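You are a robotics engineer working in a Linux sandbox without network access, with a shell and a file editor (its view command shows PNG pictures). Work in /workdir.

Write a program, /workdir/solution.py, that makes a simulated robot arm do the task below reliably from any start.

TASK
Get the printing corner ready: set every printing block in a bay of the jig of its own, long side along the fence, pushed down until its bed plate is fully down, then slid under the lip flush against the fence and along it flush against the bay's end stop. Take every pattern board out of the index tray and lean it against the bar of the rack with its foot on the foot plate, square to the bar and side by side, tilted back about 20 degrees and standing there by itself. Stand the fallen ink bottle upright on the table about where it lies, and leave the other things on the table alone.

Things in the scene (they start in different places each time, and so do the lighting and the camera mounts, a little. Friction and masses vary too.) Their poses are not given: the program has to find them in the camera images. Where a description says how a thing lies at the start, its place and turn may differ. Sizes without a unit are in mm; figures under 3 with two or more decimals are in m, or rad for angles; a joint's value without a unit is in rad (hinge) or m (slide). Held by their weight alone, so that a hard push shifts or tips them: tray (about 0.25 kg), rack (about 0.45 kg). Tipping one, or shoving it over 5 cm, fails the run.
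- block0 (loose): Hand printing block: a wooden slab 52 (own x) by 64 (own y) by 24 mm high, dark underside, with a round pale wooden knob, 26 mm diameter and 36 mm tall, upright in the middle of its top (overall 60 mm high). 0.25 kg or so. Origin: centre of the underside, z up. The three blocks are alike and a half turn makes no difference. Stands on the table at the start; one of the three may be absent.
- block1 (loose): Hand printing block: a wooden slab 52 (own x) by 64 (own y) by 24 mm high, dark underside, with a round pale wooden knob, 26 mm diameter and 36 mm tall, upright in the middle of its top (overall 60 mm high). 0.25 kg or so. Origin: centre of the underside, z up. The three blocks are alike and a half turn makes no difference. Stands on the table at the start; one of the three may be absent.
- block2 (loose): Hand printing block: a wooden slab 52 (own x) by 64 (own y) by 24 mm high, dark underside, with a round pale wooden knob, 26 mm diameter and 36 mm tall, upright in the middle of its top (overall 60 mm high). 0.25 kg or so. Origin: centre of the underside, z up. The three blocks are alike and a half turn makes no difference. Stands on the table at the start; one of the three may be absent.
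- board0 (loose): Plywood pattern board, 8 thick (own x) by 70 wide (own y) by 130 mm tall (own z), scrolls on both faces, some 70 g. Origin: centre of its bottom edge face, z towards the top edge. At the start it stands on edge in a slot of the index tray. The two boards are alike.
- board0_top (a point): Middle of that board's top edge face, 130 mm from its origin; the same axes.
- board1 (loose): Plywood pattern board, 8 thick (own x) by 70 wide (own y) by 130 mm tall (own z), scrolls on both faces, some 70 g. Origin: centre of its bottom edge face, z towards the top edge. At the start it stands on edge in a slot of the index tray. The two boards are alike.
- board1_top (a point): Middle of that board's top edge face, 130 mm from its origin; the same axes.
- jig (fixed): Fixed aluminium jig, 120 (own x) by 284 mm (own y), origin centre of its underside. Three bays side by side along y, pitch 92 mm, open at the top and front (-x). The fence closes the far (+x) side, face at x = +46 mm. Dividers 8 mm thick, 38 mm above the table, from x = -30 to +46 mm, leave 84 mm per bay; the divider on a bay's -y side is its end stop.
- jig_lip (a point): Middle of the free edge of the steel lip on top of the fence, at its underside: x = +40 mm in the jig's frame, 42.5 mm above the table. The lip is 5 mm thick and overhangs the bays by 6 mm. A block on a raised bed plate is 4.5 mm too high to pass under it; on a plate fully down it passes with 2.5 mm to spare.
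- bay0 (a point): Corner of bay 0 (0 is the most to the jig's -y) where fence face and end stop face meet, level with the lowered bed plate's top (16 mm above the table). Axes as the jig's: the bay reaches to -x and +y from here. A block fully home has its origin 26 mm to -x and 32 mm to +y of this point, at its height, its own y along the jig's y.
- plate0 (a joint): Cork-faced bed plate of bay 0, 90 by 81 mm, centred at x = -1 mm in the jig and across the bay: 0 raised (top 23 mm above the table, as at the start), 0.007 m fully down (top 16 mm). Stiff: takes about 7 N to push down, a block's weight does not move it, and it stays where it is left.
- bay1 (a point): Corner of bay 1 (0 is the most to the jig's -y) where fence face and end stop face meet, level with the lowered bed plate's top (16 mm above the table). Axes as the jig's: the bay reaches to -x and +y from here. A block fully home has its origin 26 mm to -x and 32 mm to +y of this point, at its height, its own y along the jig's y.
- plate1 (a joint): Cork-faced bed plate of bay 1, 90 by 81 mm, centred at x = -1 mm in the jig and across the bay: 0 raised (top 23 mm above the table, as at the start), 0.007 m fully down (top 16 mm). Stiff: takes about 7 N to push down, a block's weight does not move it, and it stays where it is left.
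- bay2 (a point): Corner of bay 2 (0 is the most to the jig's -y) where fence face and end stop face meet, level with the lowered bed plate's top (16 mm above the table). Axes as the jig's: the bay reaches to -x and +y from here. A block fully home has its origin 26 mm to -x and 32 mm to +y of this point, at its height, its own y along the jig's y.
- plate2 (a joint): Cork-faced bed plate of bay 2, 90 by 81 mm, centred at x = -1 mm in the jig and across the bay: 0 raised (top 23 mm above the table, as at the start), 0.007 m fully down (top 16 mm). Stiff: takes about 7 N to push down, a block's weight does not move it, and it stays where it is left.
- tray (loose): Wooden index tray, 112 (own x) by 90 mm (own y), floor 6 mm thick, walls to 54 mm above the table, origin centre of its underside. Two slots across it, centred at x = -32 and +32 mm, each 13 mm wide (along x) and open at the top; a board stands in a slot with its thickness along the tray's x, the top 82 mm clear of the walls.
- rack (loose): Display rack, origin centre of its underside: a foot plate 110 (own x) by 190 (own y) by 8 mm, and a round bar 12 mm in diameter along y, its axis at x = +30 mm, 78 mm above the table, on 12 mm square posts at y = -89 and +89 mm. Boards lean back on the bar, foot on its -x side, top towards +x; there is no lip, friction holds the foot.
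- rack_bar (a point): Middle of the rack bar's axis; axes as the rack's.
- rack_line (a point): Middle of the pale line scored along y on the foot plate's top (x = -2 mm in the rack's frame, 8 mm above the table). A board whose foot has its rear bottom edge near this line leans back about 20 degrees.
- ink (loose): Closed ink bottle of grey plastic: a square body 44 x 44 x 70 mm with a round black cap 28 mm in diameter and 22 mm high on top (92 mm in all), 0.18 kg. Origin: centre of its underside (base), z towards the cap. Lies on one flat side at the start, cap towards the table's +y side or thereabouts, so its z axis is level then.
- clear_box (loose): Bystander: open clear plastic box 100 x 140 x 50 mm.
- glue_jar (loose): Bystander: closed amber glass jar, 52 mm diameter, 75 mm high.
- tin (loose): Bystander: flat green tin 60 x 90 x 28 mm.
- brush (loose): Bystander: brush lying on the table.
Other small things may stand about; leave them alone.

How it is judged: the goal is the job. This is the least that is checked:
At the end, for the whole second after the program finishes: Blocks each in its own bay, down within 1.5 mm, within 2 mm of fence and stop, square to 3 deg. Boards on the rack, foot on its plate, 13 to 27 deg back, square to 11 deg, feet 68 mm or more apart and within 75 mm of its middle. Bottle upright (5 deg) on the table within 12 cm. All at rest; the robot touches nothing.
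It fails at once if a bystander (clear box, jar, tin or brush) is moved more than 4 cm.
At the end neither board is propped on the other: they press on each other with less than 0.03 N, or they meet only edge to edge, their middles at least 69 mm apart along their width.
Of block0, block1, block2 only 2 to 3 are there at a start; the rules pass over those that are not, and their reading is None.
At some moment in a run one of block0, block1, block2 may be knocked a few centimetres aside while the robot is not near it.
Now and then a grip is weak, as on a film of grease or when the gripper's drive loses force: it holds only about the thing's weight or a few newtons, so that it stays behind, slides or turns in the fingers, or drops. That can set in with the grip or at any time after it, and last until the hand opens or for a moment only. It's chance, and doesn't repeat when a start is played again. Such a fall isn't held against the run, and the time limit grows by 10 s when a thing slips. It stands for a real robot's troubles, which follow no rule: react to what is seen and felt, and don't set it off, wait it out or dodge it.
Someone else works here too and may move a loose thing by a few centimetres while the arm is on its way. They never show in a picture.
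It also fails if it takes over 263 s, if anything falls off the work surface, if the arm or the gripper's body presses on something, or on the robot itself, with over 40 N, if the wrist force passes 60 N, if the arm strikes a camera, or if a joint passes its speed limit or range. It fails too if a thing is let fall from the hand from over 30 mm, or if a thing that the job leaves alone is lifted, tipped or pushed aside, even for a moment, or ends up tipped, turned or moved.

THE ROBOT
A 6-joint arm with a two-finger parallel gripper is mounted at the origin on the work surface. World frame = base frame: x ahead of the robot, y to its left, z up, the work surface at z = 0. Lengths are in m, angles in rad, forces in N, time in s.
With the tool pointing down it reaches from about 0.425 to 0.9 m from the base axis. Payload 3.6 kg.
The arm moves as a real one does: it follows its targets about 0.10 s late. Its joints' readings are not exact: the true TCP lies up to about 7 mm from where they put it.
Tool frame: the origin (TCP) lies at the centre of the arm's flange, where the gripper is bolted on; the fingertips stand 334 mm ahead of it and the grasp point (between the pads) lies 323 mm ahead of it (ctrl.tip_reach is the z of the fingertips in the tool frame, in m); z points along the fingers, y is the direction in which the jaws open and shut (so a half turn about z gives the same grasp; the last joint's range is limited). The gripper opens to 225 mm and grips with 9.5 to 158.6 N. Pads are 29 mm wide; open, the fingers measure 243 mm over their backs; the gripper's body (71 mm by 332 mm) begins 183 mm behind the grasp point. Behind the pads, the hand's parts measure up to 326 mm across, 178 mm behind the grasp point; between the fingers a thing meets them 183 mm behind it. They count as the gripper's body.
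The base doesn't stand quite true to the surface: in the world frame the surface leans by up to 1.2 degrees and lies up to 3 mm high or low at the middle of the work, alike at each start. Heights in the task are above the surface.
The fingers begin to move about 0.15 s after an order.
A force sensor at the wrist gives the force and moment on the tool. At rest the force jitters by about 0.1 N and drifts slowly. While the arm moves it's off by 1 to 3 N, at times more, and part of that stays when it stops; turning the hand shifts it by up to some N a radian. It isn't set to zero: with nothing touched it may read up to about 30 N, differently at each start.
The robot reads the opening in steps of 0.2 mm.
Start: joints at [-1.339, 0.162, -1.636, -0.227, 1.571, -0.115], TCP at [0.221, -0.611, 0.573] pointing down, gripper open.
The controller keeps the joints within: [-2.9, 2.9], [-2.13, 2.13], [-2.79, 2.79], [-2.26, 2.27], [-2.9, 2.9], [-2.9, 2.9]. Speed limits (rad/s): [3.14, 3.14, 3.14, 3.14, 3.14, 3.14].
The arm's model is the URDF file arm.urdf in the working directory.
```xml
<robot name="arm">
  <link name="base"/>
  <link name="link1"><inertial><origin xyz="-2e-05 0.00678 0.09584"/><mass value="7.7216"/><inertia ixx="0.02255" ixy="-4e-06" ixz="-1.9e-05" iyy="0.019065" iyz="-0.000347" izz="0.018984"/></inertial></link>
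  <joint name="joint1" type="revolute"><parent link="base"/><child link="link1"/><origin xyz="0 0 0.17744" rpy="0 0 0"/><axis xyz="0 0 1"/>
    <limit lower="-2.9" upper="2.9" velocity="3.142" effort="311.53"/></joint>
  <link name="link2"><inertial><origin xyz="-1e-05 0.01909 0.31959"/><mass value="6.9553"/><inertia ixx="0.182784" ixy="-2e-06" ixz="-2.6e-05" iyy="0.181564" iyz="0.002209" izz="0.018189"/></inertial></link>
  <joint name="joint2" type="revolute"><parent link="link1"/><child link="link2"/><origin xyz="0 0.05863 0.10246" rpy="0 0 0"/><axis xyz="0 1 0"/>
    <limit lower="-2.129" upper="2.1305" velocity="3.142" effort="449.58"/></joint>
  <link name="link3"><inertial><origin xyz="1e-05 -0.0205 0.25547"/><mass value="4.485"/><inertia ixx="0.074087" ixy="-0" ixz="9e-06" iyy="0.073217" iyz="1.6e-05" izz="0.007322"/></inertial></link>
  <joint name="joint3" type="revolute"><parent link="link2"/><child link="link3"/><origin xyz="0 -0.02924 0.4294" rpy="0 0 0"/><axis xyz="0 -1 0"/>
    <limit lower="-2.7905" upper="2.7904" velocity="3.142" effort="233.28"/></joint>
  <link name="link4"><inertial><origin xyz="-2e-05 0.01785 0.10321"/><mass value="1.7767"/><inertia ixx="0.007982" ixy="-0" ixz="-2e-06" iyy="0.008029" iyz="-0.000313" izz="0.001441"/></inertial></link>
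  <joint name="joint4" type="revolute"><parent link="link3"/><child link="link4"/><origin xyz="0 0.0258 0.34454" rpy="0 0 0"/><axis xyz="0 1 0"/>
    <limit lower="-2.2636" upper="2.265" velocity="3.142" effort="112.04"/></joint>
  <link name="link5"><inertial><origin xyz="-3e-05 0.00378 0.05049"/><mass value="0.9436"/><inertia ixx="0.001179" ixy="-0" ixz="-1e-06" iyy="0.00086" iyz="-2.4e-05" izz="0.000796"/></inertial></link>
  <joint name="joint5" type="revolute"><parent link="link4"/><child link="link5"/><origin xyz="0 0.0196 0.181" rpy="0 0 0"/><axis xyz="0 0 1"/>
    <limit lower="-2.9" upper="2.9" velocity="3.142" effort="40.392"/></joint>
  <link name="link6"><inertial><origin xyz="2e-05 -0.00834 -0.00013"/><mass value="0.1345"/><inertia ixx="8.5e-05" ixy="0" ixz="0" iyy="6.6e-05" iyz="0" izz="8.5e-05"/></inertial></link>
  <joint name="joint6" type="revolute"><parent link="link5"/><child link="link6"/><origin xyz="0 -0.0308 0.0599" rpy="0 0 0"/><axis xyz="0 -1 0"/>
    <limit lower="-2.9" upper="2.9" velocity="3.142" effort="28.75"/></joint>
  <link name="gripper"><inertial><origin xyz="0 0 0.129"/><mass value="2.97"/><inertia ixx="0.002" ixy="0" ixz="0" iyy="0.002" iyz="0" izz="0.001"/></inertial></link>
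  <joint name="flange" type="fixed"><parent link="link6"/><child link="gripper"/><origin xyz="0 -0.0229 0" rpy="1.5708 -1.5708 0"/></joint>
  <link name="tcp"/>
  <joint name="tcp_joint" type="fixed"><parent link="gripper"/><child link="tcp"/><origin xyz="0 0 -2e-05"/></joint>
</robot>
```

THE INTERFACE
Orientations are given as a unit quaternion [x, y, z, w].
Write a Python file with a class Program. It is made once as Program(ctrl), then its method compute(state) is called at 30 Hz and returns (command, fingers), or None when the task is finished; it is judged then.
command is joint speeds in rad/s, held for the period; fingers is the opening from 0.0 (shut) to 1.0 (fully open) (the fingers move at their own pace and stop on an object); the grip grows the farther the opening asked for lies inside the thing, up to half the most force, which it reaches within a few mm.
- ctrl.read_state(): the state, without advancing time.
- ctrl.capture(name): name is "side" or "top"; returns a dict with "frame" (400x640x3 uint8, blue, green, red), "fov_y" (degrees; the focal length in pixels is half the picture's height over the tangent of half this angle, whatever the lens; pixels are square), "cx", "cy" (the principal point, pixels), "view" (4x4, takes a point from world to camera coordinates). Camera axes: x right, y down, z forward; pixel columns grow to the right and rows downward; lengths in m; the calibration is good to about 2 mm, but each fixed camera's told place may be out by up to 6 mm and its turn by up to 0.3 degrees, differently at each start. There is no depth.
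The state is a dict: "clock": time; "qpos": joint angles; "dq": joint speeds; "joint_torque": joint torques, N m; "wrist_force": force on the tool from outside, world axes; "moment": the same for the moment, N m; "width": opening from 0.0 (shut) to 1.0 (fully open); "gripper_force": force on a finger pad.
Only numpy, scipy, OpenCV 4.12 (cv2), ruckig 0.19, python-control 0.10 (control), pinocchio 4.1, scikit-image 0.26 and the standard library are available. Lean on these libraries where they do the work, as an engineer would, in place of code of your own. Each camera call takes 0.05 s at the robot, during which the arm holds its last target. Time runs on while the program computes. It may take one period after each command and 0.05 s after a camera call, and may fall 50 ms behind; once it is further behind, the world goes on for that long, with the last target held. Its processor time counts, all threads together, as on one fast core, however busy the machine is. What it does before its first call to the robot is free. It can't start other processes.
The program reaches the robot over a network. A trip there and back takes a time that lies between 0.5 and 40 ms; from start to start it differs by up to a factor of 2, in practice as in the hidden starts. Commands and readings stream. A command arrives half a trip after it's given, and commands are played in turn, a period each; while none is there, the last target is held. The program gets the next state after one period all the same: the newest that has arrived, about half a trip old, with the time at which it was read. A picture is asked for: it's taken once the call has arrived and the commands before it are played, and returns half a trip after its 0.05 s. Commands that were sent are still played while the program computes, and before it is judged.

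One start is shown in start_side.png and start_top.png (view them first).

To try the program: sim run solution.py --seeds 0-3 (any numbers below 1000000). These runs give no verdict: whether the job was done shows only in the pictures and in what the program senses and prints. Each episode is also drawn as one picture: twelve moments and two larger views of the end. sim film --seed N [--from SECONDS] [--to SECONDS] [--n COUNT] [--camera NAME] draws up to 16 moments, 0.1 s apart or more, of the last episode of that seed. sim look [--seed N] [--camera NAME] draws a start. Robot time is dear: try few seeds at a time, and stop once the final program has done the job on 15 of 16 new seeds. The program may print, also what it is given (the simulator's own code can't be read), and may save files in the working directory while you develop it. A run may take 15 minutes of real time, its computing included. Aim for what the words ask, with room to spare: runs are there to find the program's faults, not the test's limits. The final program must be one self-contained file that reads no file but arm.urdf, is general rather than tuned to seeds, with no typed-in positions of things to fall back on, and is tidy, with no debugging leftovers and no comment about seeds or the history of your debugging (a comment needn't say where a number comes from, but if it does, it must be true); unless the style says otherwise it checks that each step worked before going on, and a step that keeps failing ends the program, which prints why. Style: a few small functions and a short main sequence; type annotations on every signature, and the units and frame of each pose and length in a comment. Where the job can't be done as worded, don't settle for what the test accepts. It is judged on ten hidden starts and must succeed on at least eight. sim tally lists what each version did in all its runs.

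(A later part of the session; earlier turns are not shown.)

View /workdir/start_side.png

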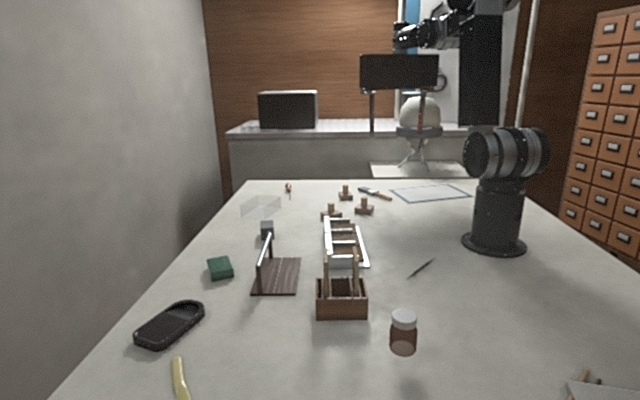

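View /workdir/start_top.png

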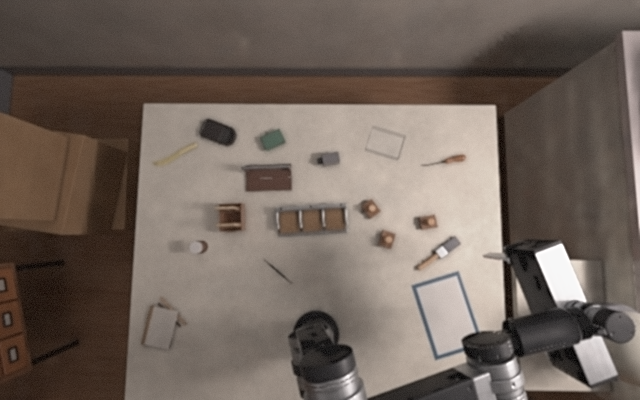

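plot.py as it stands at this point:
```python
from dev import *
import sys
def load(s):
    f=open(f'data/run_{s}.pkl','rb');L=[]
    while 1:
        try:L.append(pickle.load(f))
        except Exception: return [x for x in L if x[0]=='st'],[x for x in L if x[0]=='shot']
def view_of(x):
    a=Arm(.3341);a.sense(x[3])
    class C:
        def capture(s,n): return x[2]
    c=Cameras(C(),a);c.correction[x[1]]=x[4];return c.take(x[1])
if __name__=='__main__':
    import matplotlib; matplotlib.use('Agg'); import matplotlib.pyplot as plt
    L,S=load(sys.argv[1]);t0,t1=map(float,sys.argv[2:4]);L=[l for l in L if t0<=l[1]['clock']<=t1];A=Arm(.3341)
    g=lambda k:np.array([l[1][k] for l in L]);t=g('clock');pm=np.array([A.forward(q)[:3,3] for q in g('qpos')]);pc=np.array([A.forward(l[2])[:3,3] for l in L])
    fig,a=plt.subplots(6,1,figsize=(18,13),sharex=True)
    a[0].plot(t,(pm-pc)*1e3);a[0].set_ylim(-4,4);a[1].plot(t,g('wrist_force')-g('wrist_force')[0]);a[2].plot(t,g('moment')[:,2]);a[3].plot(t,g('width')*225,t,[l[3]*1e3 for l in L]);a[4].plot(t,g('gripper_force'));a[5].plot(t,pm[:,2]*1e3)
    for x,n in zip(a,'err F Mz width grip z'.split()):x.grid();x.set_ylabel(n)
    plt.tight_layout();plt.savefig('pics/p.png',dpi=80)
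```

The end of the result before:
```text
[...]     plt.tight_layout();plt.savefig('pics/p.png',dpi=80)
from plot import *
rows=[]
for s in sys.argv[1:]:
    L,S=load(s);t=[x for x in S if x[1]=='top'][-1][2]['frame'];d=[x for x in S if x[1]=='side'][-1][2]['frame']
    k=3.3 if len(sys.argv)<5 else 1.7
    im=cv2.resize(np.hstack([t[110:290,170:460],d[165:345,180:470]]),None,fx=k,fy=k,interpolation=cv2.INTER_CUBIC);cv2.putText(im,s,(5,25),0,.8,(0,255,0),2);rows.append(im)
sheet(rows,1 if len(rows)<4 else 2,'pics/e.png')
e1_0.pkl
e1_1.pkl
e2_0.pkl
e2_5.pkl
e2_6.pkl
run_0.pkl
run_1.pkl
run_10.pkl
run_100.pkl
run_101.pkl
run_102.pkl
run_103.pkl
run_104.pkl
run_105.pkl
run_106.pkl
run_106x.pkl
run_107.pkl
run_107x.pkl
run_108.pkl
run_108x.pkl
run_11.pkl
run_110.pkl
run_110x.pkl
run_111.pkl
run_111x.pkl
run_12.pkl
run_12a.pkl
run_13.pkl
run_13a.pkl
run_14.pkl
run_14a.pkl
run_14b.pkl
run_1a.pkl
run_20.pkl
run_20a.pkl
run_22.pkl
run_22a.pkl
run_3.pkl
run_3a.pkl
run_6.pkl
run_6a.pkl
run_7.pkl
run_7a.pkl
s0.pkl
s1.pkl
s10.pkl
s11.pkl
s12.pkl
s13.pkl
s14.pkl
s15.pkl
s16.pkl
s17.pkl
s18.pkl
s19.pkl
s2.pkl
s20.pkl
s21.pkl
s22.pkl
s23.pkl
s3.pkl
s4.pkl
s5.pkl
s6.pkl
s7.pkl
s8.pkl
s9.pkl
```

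```bash
cd /workdir && cat > t20.py <<'E'
from plot import *
ims=[]
for s in sys.argv[1:]:
    L,S=load(s)
    top=view_of(S[0][:4]+(S[-2][4],)); side=view_of(S[1][:4]+(S[-1][4],))
    sc=Scene(top)
    out=[]
    for x in SLOTS:
        p=sc.tray@shift(x,0,.006)
        for v in (top,side):
            w=v.window(np.vstack(solids(BOARD_HEAD,p)),1)
            px=v.image[w][render(BOARD_HEAD,p,v,w).sum(2)*v.clear[w]>.8]
            h=np.median(px[:,1:]/(px[:,:1]+1e-3),axis=0)
            out.append('%3d %.2f %.2f %+.2f'%(len(px),np.median(px[:,0]),h[0],h[1]/h[0]))
    print(s,' | '.join(out))
    for v in (top,side): ims+= [overlay(v,tray_with_boards(SLOTS),sc.tray,300,s),overlay(v,TRAY[1:],sc.tray,300,s,px=80)]
sheet(ims[:12],4,'pics/a.png')
E
python t20.py 10 11 0 1 3 6 7 12 13 14 20 22 100 101 102 103 104 105 106 107 108 110 111
```

View /workdir/pics/a.png

```text
10  54 0.77 0.26 -0.02 | 118 0.74 0.04 -0.35 |  43 0.82 0.26 -0.03 | 156 0.61 0.22 -0.03
11  38 0.68 0.28 +0.04 | 190 0.62 0.13 -0.06 |  43 0.62 0.35 +0.02 | 258 0.55 0.18 -0.02
0  58 0.71 0.30 -0.03 | 352 0.47 0.42 +0.02 |  48 0.75 0.28 -0.04 | 300 0.50 0.34 -0.01
1  61 0.93 0.25 +0.21 | 392 0.50 0.50 +0.17 |  47 0.95 0.28 +0.14 | 418 0.65 0.53 +0.19
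3  39 0.76 0.30 -0.04 | 201 0.38 0.42 -0.01 |  53 0.75 0.30 -0.04 | 184 0.45 0.33 +0.00
6  89 0.58 0.32 -0.03 | 444 0.45 0.45 +0.05 |  78 0.61 0.33 -0.01 | 474 0.43 0.49 +0.05
7  41 0.80 0.28 -0.05 | 263 0.48 0.35 -0.05 |  54 0.75 0.30 -0.06 | 233 0.54 0.27 -0.02
12  50 0.98 0.28 +0.08 | 214 0.90 0.38 +0.09 |  40 1.03 0.28 +0.08 | 204 0.92 0.37 +0.10
13  80 0.77 0.32 -0.05 | 337 0.57 0.40 -0.03 |  71 0.78 0.32 -0.06 | 390 0.51 0.51 -0.02
14  59 0.69 0.29 +0.05 | 390 0.53 0.31 +0.11 |  46 0.64 0.31 +0.04 | 434 0.49 0.32 +0.11
20  51 0.80 0.25 -0.06 | 283 0.46 0.47 +0.04 |  62 0.74 0.28 -0.05 | 279 0.48 0.40 +0.03
22  58 0.81 0.26 +0.04 | 288 0.57 0.32 +0.08 |  70 0.77 0.28 +0.06 | 264 0.58 0.27 +0.10
100  60 0.76 0.25 -0.04 | 182 0.64 0.33 +0.03 |  50 0.79 0.24 -0.02 | 251 0.64 0.35 +0.07
101  59 0.75 0.27 -0.06 | 260 0.47 0.38 +0.04 |  71 0.71 0.29 -0.06 | 230 0.49 0.27 +0.09
102  43 0.81 0.31 -0.01 | 350 0.55 0.39 -0.02 |  59 0.78 0.29 -0.00 | 360 0.56 0.35 -0.01
103  56 0.61 0.35 -0.08 | 111 0.54 0.18 -0.00 |  68 0.61 0.34 -0.06 | 162 0.50 0.25 +0.00
104  88 0.68 0.37 +0.07 | 416 0.47 0.44 +0.08 |  77 0.70 0.39 +0.07 | 435 0.41 0.58 +0.05
105  40 0.73 0.36 +0.05 | 143 0.63 0.26 +0.08 |  48 0.77 0.33 +0.08 | 135 0.62 0.26 +0.08
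106  58 0.83 0.26 -0.10 | 298 0.60 0.33 -0.03 |  49 0.80 0.26 -0.10 | 344 0.52 0.42 -0.05
107  55 0.77 0.30 +0.01 | 240 0.38 0.64 +0.10 |  66 0.73 0.32 +0.07 | 216 0.40 0.47 +0.15
108  42 0.77 0.30 -0.03 | 212 0.45 0.34 -0.01 |  56 0.72 0.29 -0.01 | 262 0.43 0.46 +0.00
110  41 0.77 0.30 +0.03 | 277 0.48 0.37 -0.00 |  51 0.73 0.33 +0.01 | 244 0.58 0.27 +0.03
111  42 0.74 0.34 -0.05 | 307 0.47 0.48 +0.09 |  55 0.72 0.31 -0.03 | 360 0.45 0.53 +0.06
```

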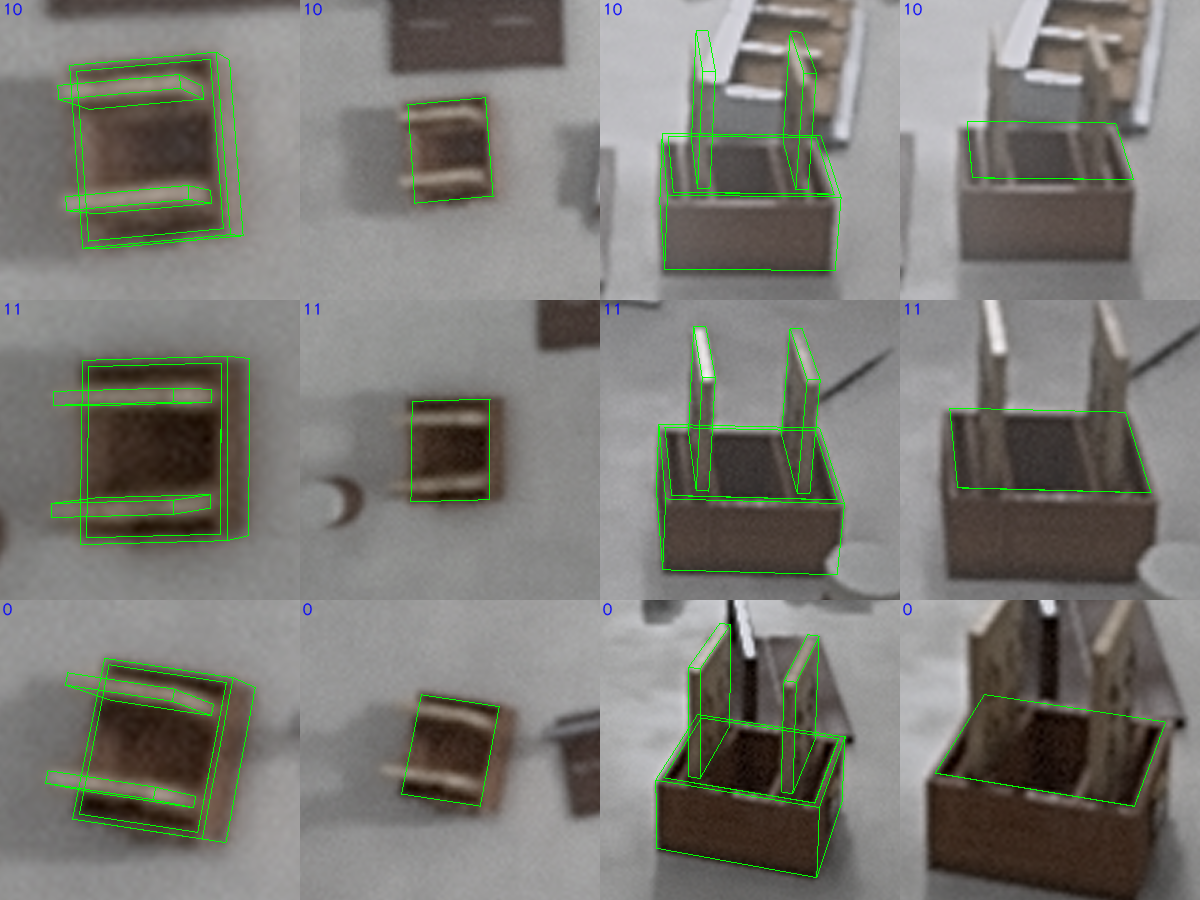

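```bash
cd /workdir && cat > t21.py <<'E'
from plot import *
ims=[]
B=[box((-4,4),(-35,35),(48,130),PLYWOOD)]
for s in sys.argv[1:]:
    L,S=load(s)
    tops=[x for x in S if x[1]=='top']
    top=view_of(S[0][:4]+(tops[-1][4],))
    sc=Scene(top)
    out=[]
    for k,v in enumerate((top,view_of(tops[-1]))):
        tray=find(tray_with_boards(SLOTS if k==0 else []),spun(sc.tray,60*DEG,10*DEG),[v],.07,1)[0].pose
        w=v.window(np.vstack(solids(tray_with_boards(SLOTS),tray)),1)
        inside=render(TRAY[1:],tray,v,w).sum(2)>.9
        ref=np.median(v.image[w][inside][:,0])
        for x in SLOTS:
            p=tray@shift(x,0,.006)
            px=v.image[w][render(BOARD_HEAD,p,v,w).sum(2)*v.clear[w]>.8]
            h=np.median(px[:,1:]/(px[:,:1]+1e-3),axis=0)
            q=v.image[w][(render(B,p,v,w).sum(2)*v.clear[w]>.7)&inside]
            out.append('%.2f %+.2f n%3d b%.2f r%.2f'%(h[0],h[1]/h[0],len(q),np.median(q[:,0]),np.median(q[:,0])/ref))
        ims.append(overlay(v,TRAY[1:],tray,200,s,px=60))
    print('%3s'%s,' | '.join(out))
sheet(ims[:36],6,'pics/a.png')
E
python t21.py 10 11 0 1 3 6 7 12 13 14 20 22 100 101 102 103 104 105 106 107 108 110 111
```

View /workdir/pics/a.png

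```text
 10 0.26 -0.02 n 72 b0.71 r1.54 | 0.26 -0.03 n 54 b0.77 r1.68 | 0.26 -0.02 n 75 b0.70 r1.52 | 0.26 -0.04 n 55 b0.77 r1.68
 11 0.28 +0.04 n 45 b0.66 r2.30 | 0.35 +0.02 n 51 b0.58 r2.01 | 0.27 -0.03 n 38 b0.73 r2.47 | 0.34 -0.05 n 55 b0.62 r2.10
  0 0.30 -0.03 n 63 b0.67 r2.14 | 0.28 -0.04 n 45 b0.71 r2.27 | 0.71 -0.21 n 67 b0.26 r0.83 | 0.89 -0.20 n 49 b0.27 r0.89
  1 0.25 +0.21 n 62 b0.88 r2.68 | 0.28 +0.14 n 44 b0.89 r2.73 | 0.52 -0.21 n 67 b0.41 r1.15 | 0.75 -0.24 n 47 b0.29 r0.83
  3 0.30 -0.04 n 42 b0.75 r2.24 | 0.30 -0.04 n 59 b0.70 r2.11 | 0.75 -0.17 n 41 b0.25 r0.82 | 0.52 -0.19 n 59 b0.34 r1.08
  6 0.32 -0.03 n100 b0.47 r1.25 | 0.33 -0.01 n 94 b0.53 r1.40 | 0.42 -0.15 n104 b0.35 r0.95 | 0.48 -0.17 n 91 b0.38 r1.03
  7 0.28 -0.05 n 40 b0.78 r2.49 | 0.30 -0.06 n 58 b0.74 r2.36 | 0.84 -0.21 n 38 b0.21 r0.74 | 0.58 -0.22 n 58 b0.29 r1.00
 12 0.28 +0.08 n 61 b0.94 r2.33 | 0.28 +0.08 n 41 b1.02 r2.51 | 0.65 -0.21 n 61 b0.34 r0.90 | 0.93 -0.18 n 43 b0.33 r0.87
 13 0.32 -0.05 n 95 b0.69 r1.52 | 0.32 -0.06 n 82 b0.73 r1.61 | 0.44 -0.20 n 98 b0.41 r1.00 | 0.43 -0.21 n 83 b0.42 r1.02
Traceback (most recent call last):
  File "/workdir/t21.py", line 11, in <module>
    tray=find(tray_with_boards(SLOTS if k==0 else []),spun(sc.tray,60*DEG,10*DEG),[v],.07,1)[0].pose
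         ~~~~~~~~~~~~~~~~~~~~~~~~~~~~~~~~~~~~~~~~~~~~~~~~~~~~~~~~~~~~~~~~~~~~~~~~~~~~~~~~~~~^^^
IndexError: list index out of range
```

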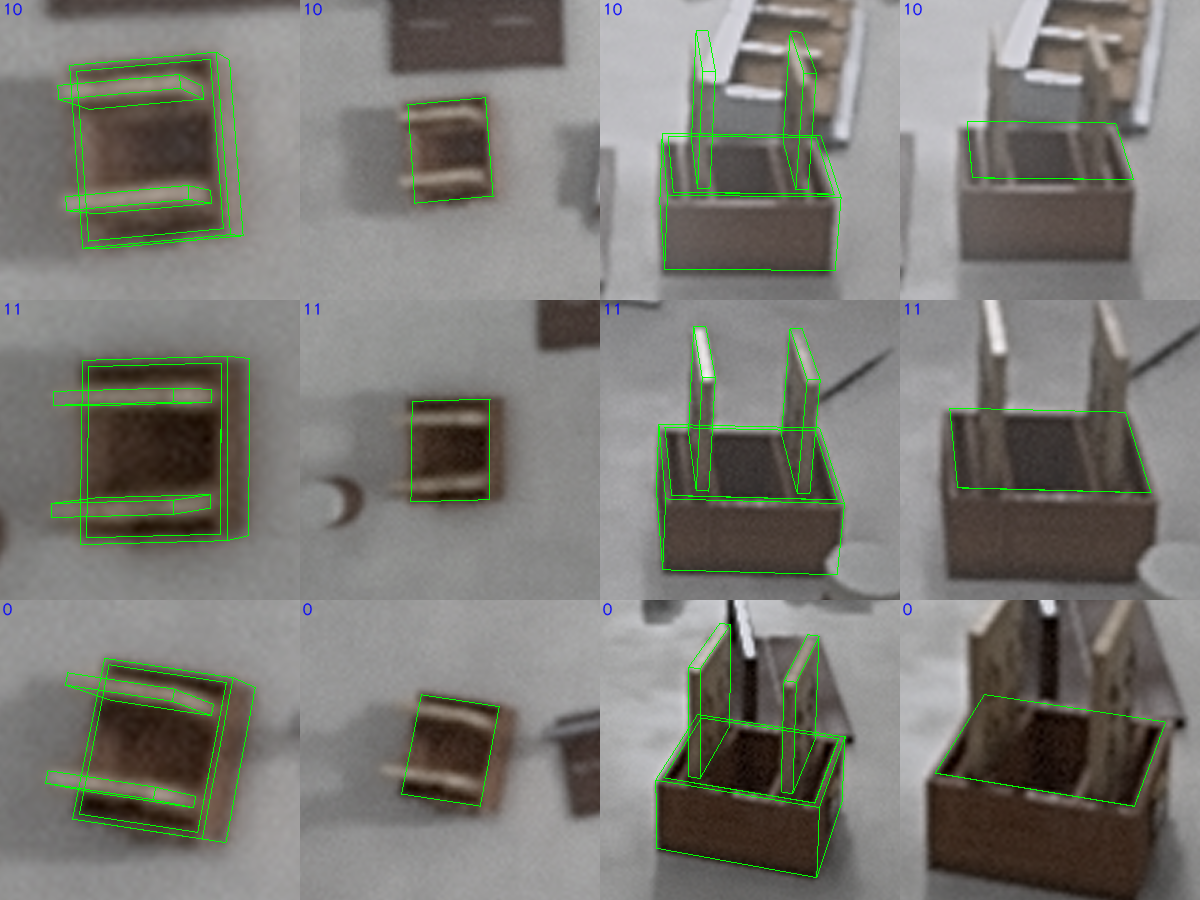

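```bash
cd /workdir && python t21.py 20 22 100 101 102 103 104 105 106 107 110 111 6 13
```

View /workdir/pics/a.png

```text
 20 0.25 -0.06 n 57 b0.77 r2.02 | 0.28 -0.05 n 76 b0.71 r1.87 | 0.66 -0.30 n 54 b0.26 r0.84 | 0.54 -0.30 n 73 b0.32 r1.01
 22 0.26 +0.04 n 60 b0.78 r2.19 | 0.28 +0.06 n 83 b0.69 r1.94 | 0.58 -0.25 n 58 b0.32 r0.98 | 0.63 -0.23 n 79 b0.33 r1.02
100 0.25 -0.04 n 72 b0.67 r1.58 | 0.24 -0.02 n 55 b0.76 r1.80 | 0.33 -0.22 n 72 b0.41 r0.97 | 0.36 -0.21 n 57 b0.40 r0.94
101 0.27 -0.06 n 56 b0.74 r1.84 | 0.29 -0.06 n 79 b0.68 r1.70 | 0.73 -0.21 n 54 b0.28 r0.80 | 0.57 -0.22 n 76 b0.36 r1.05
102 0.31 -0.01 n 49 b0.78 r1.96 | 0.29 -0.00 n 69 b0.77 r1.93 | 0.58 -0.14 n 47 b0.36 r0.91 | 0.48 -0.18 n 67 b0.39 r1.00
103 0.35 -0.08 n 62 b0.58 r2.16 | 0.34 -0.06 n 85 b0.52 r1.94 | 0.60 -0.20 n 65 b0.26 r1.03 | 0.64 -0.22 n 86 b0.26 r1.03
104 0.37 +0.07 n102 b0.58 r1.41 | 0.39 +0.07 n 92 b0.62 r1.52 | 0.69 -0.19 n103 b0.35 r0.97 | 0.73 -0.19 n 86 b0.36 r1.01
105 0.36 +0.05 n 42 b0.71 r1.91 | 0.33 +0.08 n 59 b0.75 r2.02 | 1.01 -0.14 n 42 b0.25 r0.73 | 0.64 -0.18 n 60 b0.29 r0.84
106 0.26 -0.10 n 65 b0.75 r2.21 | 0.26 -0.10 n 51 b0.72 r2.12 | 0.62 -0.23 n 64 b0.27 r0.82 | 0.27 -0.10 n 48 b0.76 r2.26
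107 0.30 +0.01 n 62 b0.74 r2.23 | 0.32 +0.07 n 80 b0.71 r2.15 | 0.80 -0.23 n 59 b0.26 r0.87 | 0.68 -0.24 n 74 b0.33 r1.12
110 0.30 +0.03 n 37 b0.77 r2.23 | 0.33 +0.01 n 56 b0.70 r2.05 | 0.32 +0.00 n 39 b0.76 r2.16 | 0.34 +0.01 n 57 b0.70 r2.00
111 0.34 -0.05 n 43 b0.73 r2.21 | 0.31 -0.03 n 62 b0.71 r2.15 | 0.33 -0.03 n 44 b0.72 r2.17 | 0.30 -0.01 n 61 b0.71 r2.13
  6 0.32 -0.03 n100 b0.47 r1.25 | 0.33 -0.01 n 94 b0.53 r1.40 | 0.42 -0.15 n104 b0.35 r0.95 | 0.48 -0.17 n 91 b0.38 r1.03
 13 0.32 -0.05 n 95 b0.69 r1.52 | 0.32 -0.06 n 82 b0.73 r1.61 | 0.44 -0.20 n 98 b0.41 r1.00 | 0.43 -0.21 n 83 b0.42 r1.02
```

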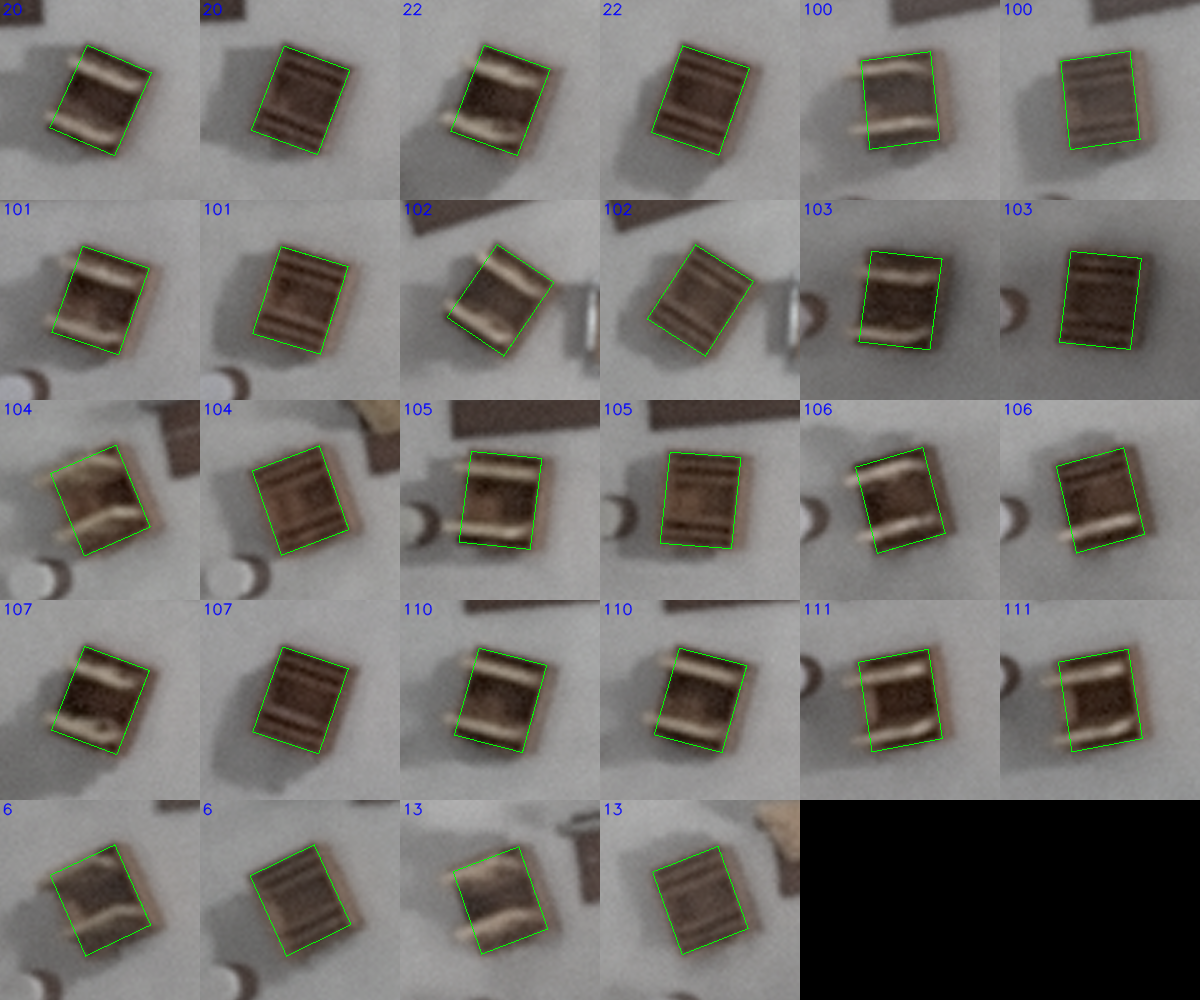

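```bash
cd /workdir && cat > t22.py <<'E'
from plot import *
ims=[]
def hue(m,p,v):
    w=v.window(np.vstack(solids(m,p)),1)
    px=v.image[w][render(m,p,v,w).sum(2)*v.clear[w]>.8]
    h=np.median(px[:,1:]/(px[:,:1]+1e-3),axis=0);return 'b%.2f %.2f %+.2f'%(np.median(px[:,0]),h[0],h[1]/h[0])
for s in sys.argv[1:]:
    L,S=load(s)
    tops=[x for x in S if x[1]=='top']
    top=view_of(S[0][:4]+(tops[-1][4],))
    sc=Scene(top)
    out=[hue(BOARD_HEAD,sc.tray@shift(x,0,.006),top) for x in SLOTS]
    for k,v in enumerate((top,view_of(tops[-1]))):
        out+=[hue(BOARD_HEAD,sc.rack@leaning_pose(y),v) for y in PLACES]
    ims.append(overlay(v,BOARD_HEAD,sc.rack@leaning_pose(.041),200,s,px=90))
    print('%3s'%s,' | '.join(out))
sheet(ims[:36],6,'pics/a.png')
E
python t22.py 0 1 3 6 7 12 13 20 22 100 101 102 103 104 105 106 107 106x
```

View /workdir/pics/a.png

```text
  0 b0.71 0.30 -0.03 | b0.75 0.28 -0.04 | b0.60 0.02 -1.65 | b0.62 0.01 -3.67 | b0.70 0.38 +0.05 | b0.65 0.41 +0.01
  1 b0.93 0.25 +0.21 | b0.95 0.28 +0.14 | b0.59 0.04 -0.48 | b0.61 0.01 -0.89 | b0.87 0.37 +0.23 | b0.96 0.33 +0.29
  3 b0.76 0.30 -0.04 | b0.75 0.30 -0.04 | b0.59 0.05 -1.12 | b0.59 0.04 -1.05 | b0.63 0.44 +0.01 | b0.62 0.39 +0.02
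  6 b0.58 0.32 -0.03 | b0.61 0.33 -0.01 | b0.75 0.01 -1.85 | b0.76 0.01 -2.15 | b0.48 0.39 +0.00 | b0.49 0.37 +0.01
  7 b0.80 0.28 -0.05 | b0.75 0.30 -0.06 | b0.59 0.03 -0.47 | b0.66 0.02 -0.42 | b0.57 0.50 -0.07 | b0.58 0.45 -0.05
 12 b0.98 0.28 +0.08 | b1.03 0.28 +0.08 | b0.75 0.00 +34.77 | b0.69 -0.00 -5.67 | b0.88 0.40 +0.12 | b0.67 0.01 +0.13
 13 b0.77 0.32 -0.05 | b0.78 0.32 -0.06 | b0.64 0.06 -0.14 | b0.63 0.07 -0.10 | b0.81 0.37 -0.02 | b0.78 0.38 -0.03
 20 b0.80 0.25 -0.06 | b0.74 0.28 -0.05 | b0.55 0.01 -9.70 | b0.61 -0.02 +3.13 | b0.66 0.34 +0.07 | b0.59 0.37 +0.01
 22 b0.81 0.26 +0.04 | b0.77 0.28 +0.06 | b0.75 -0.01 +2.60 | b0.75 -0.00 +8.33 | b0.54 0.39 +0.07 | b0.52 0.38 +0.07
100 b0.76 0.25 -0.04 | b0.79 0.24 -0.02 | b0.76 0.01 -2.32 | b0.80 0.01 -2.19 | b0.61 0.39 +0.02 | b0.59 0.36 +0.02
101 b0.75 0.27 -0.06 | b0.71 0.29 -0.06 | b0.62 0.00 -36.11 | b0.63 -0.00 +4.64 | b0.55 0.36 +0.02 | b0.54 0.35 +0.02
102 b0.81 0.31 -0.01 | b0.78 0.29 -0.00 | b0.89 0.01 -1.50 | b0.86 0.00 -3.27 | b0.73 0.36 +0.04 | b0.67 0.40 +0.01
103 b0.61 0.35 -0.08 | b0.61 0.34 -0.06 | b0.54 0.06 -0.61 | b0.55 0.04 -0.61 | b0.64 0.44 -0.00 | b0.64 0.41 +0.01
104 b0.68 0.37 +0.07 | b0.70 0.39 +0.07 | b0.59 0.05 -0.33 | b0.56 0.03 -0.42 | b0.68 0.44 +0.10 | b0.64 0.45 +0.07
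105 b0.73 0.36 +0.05 | b0.77 0.33 +0.08 | b0.51 0.08 -0.10 | b0.50 0.06 -0.14 | b0.57 0.49 +0.08 | b0.55 0.42 +0.10
106 b0.83 0.26 -0.10 | b0.80 0.26 -0.10 | b0.69 -0.00 +180.52 | b0.73 0.00 -21.04 | b0.89 0.35 -0.01 | b0.64 0.01 -3.89
107 b0.77 0.30 +0.01 | b0.73 0.32 +0.07 | b0.63 0.02 -1.72 | b0.64 0.01 -2.55 | b0.47 0.46 +0.12 | b0.49 0.43 +0.10
106x b0.83 0.26 -0.10 | b0.80 0.26 -0.10 | b0.69 -0.00 +180.52 | b0.73 0.00 -21.04 | b0.68 0.01 -5.04 | b0.74 -0.00 +7.65
```

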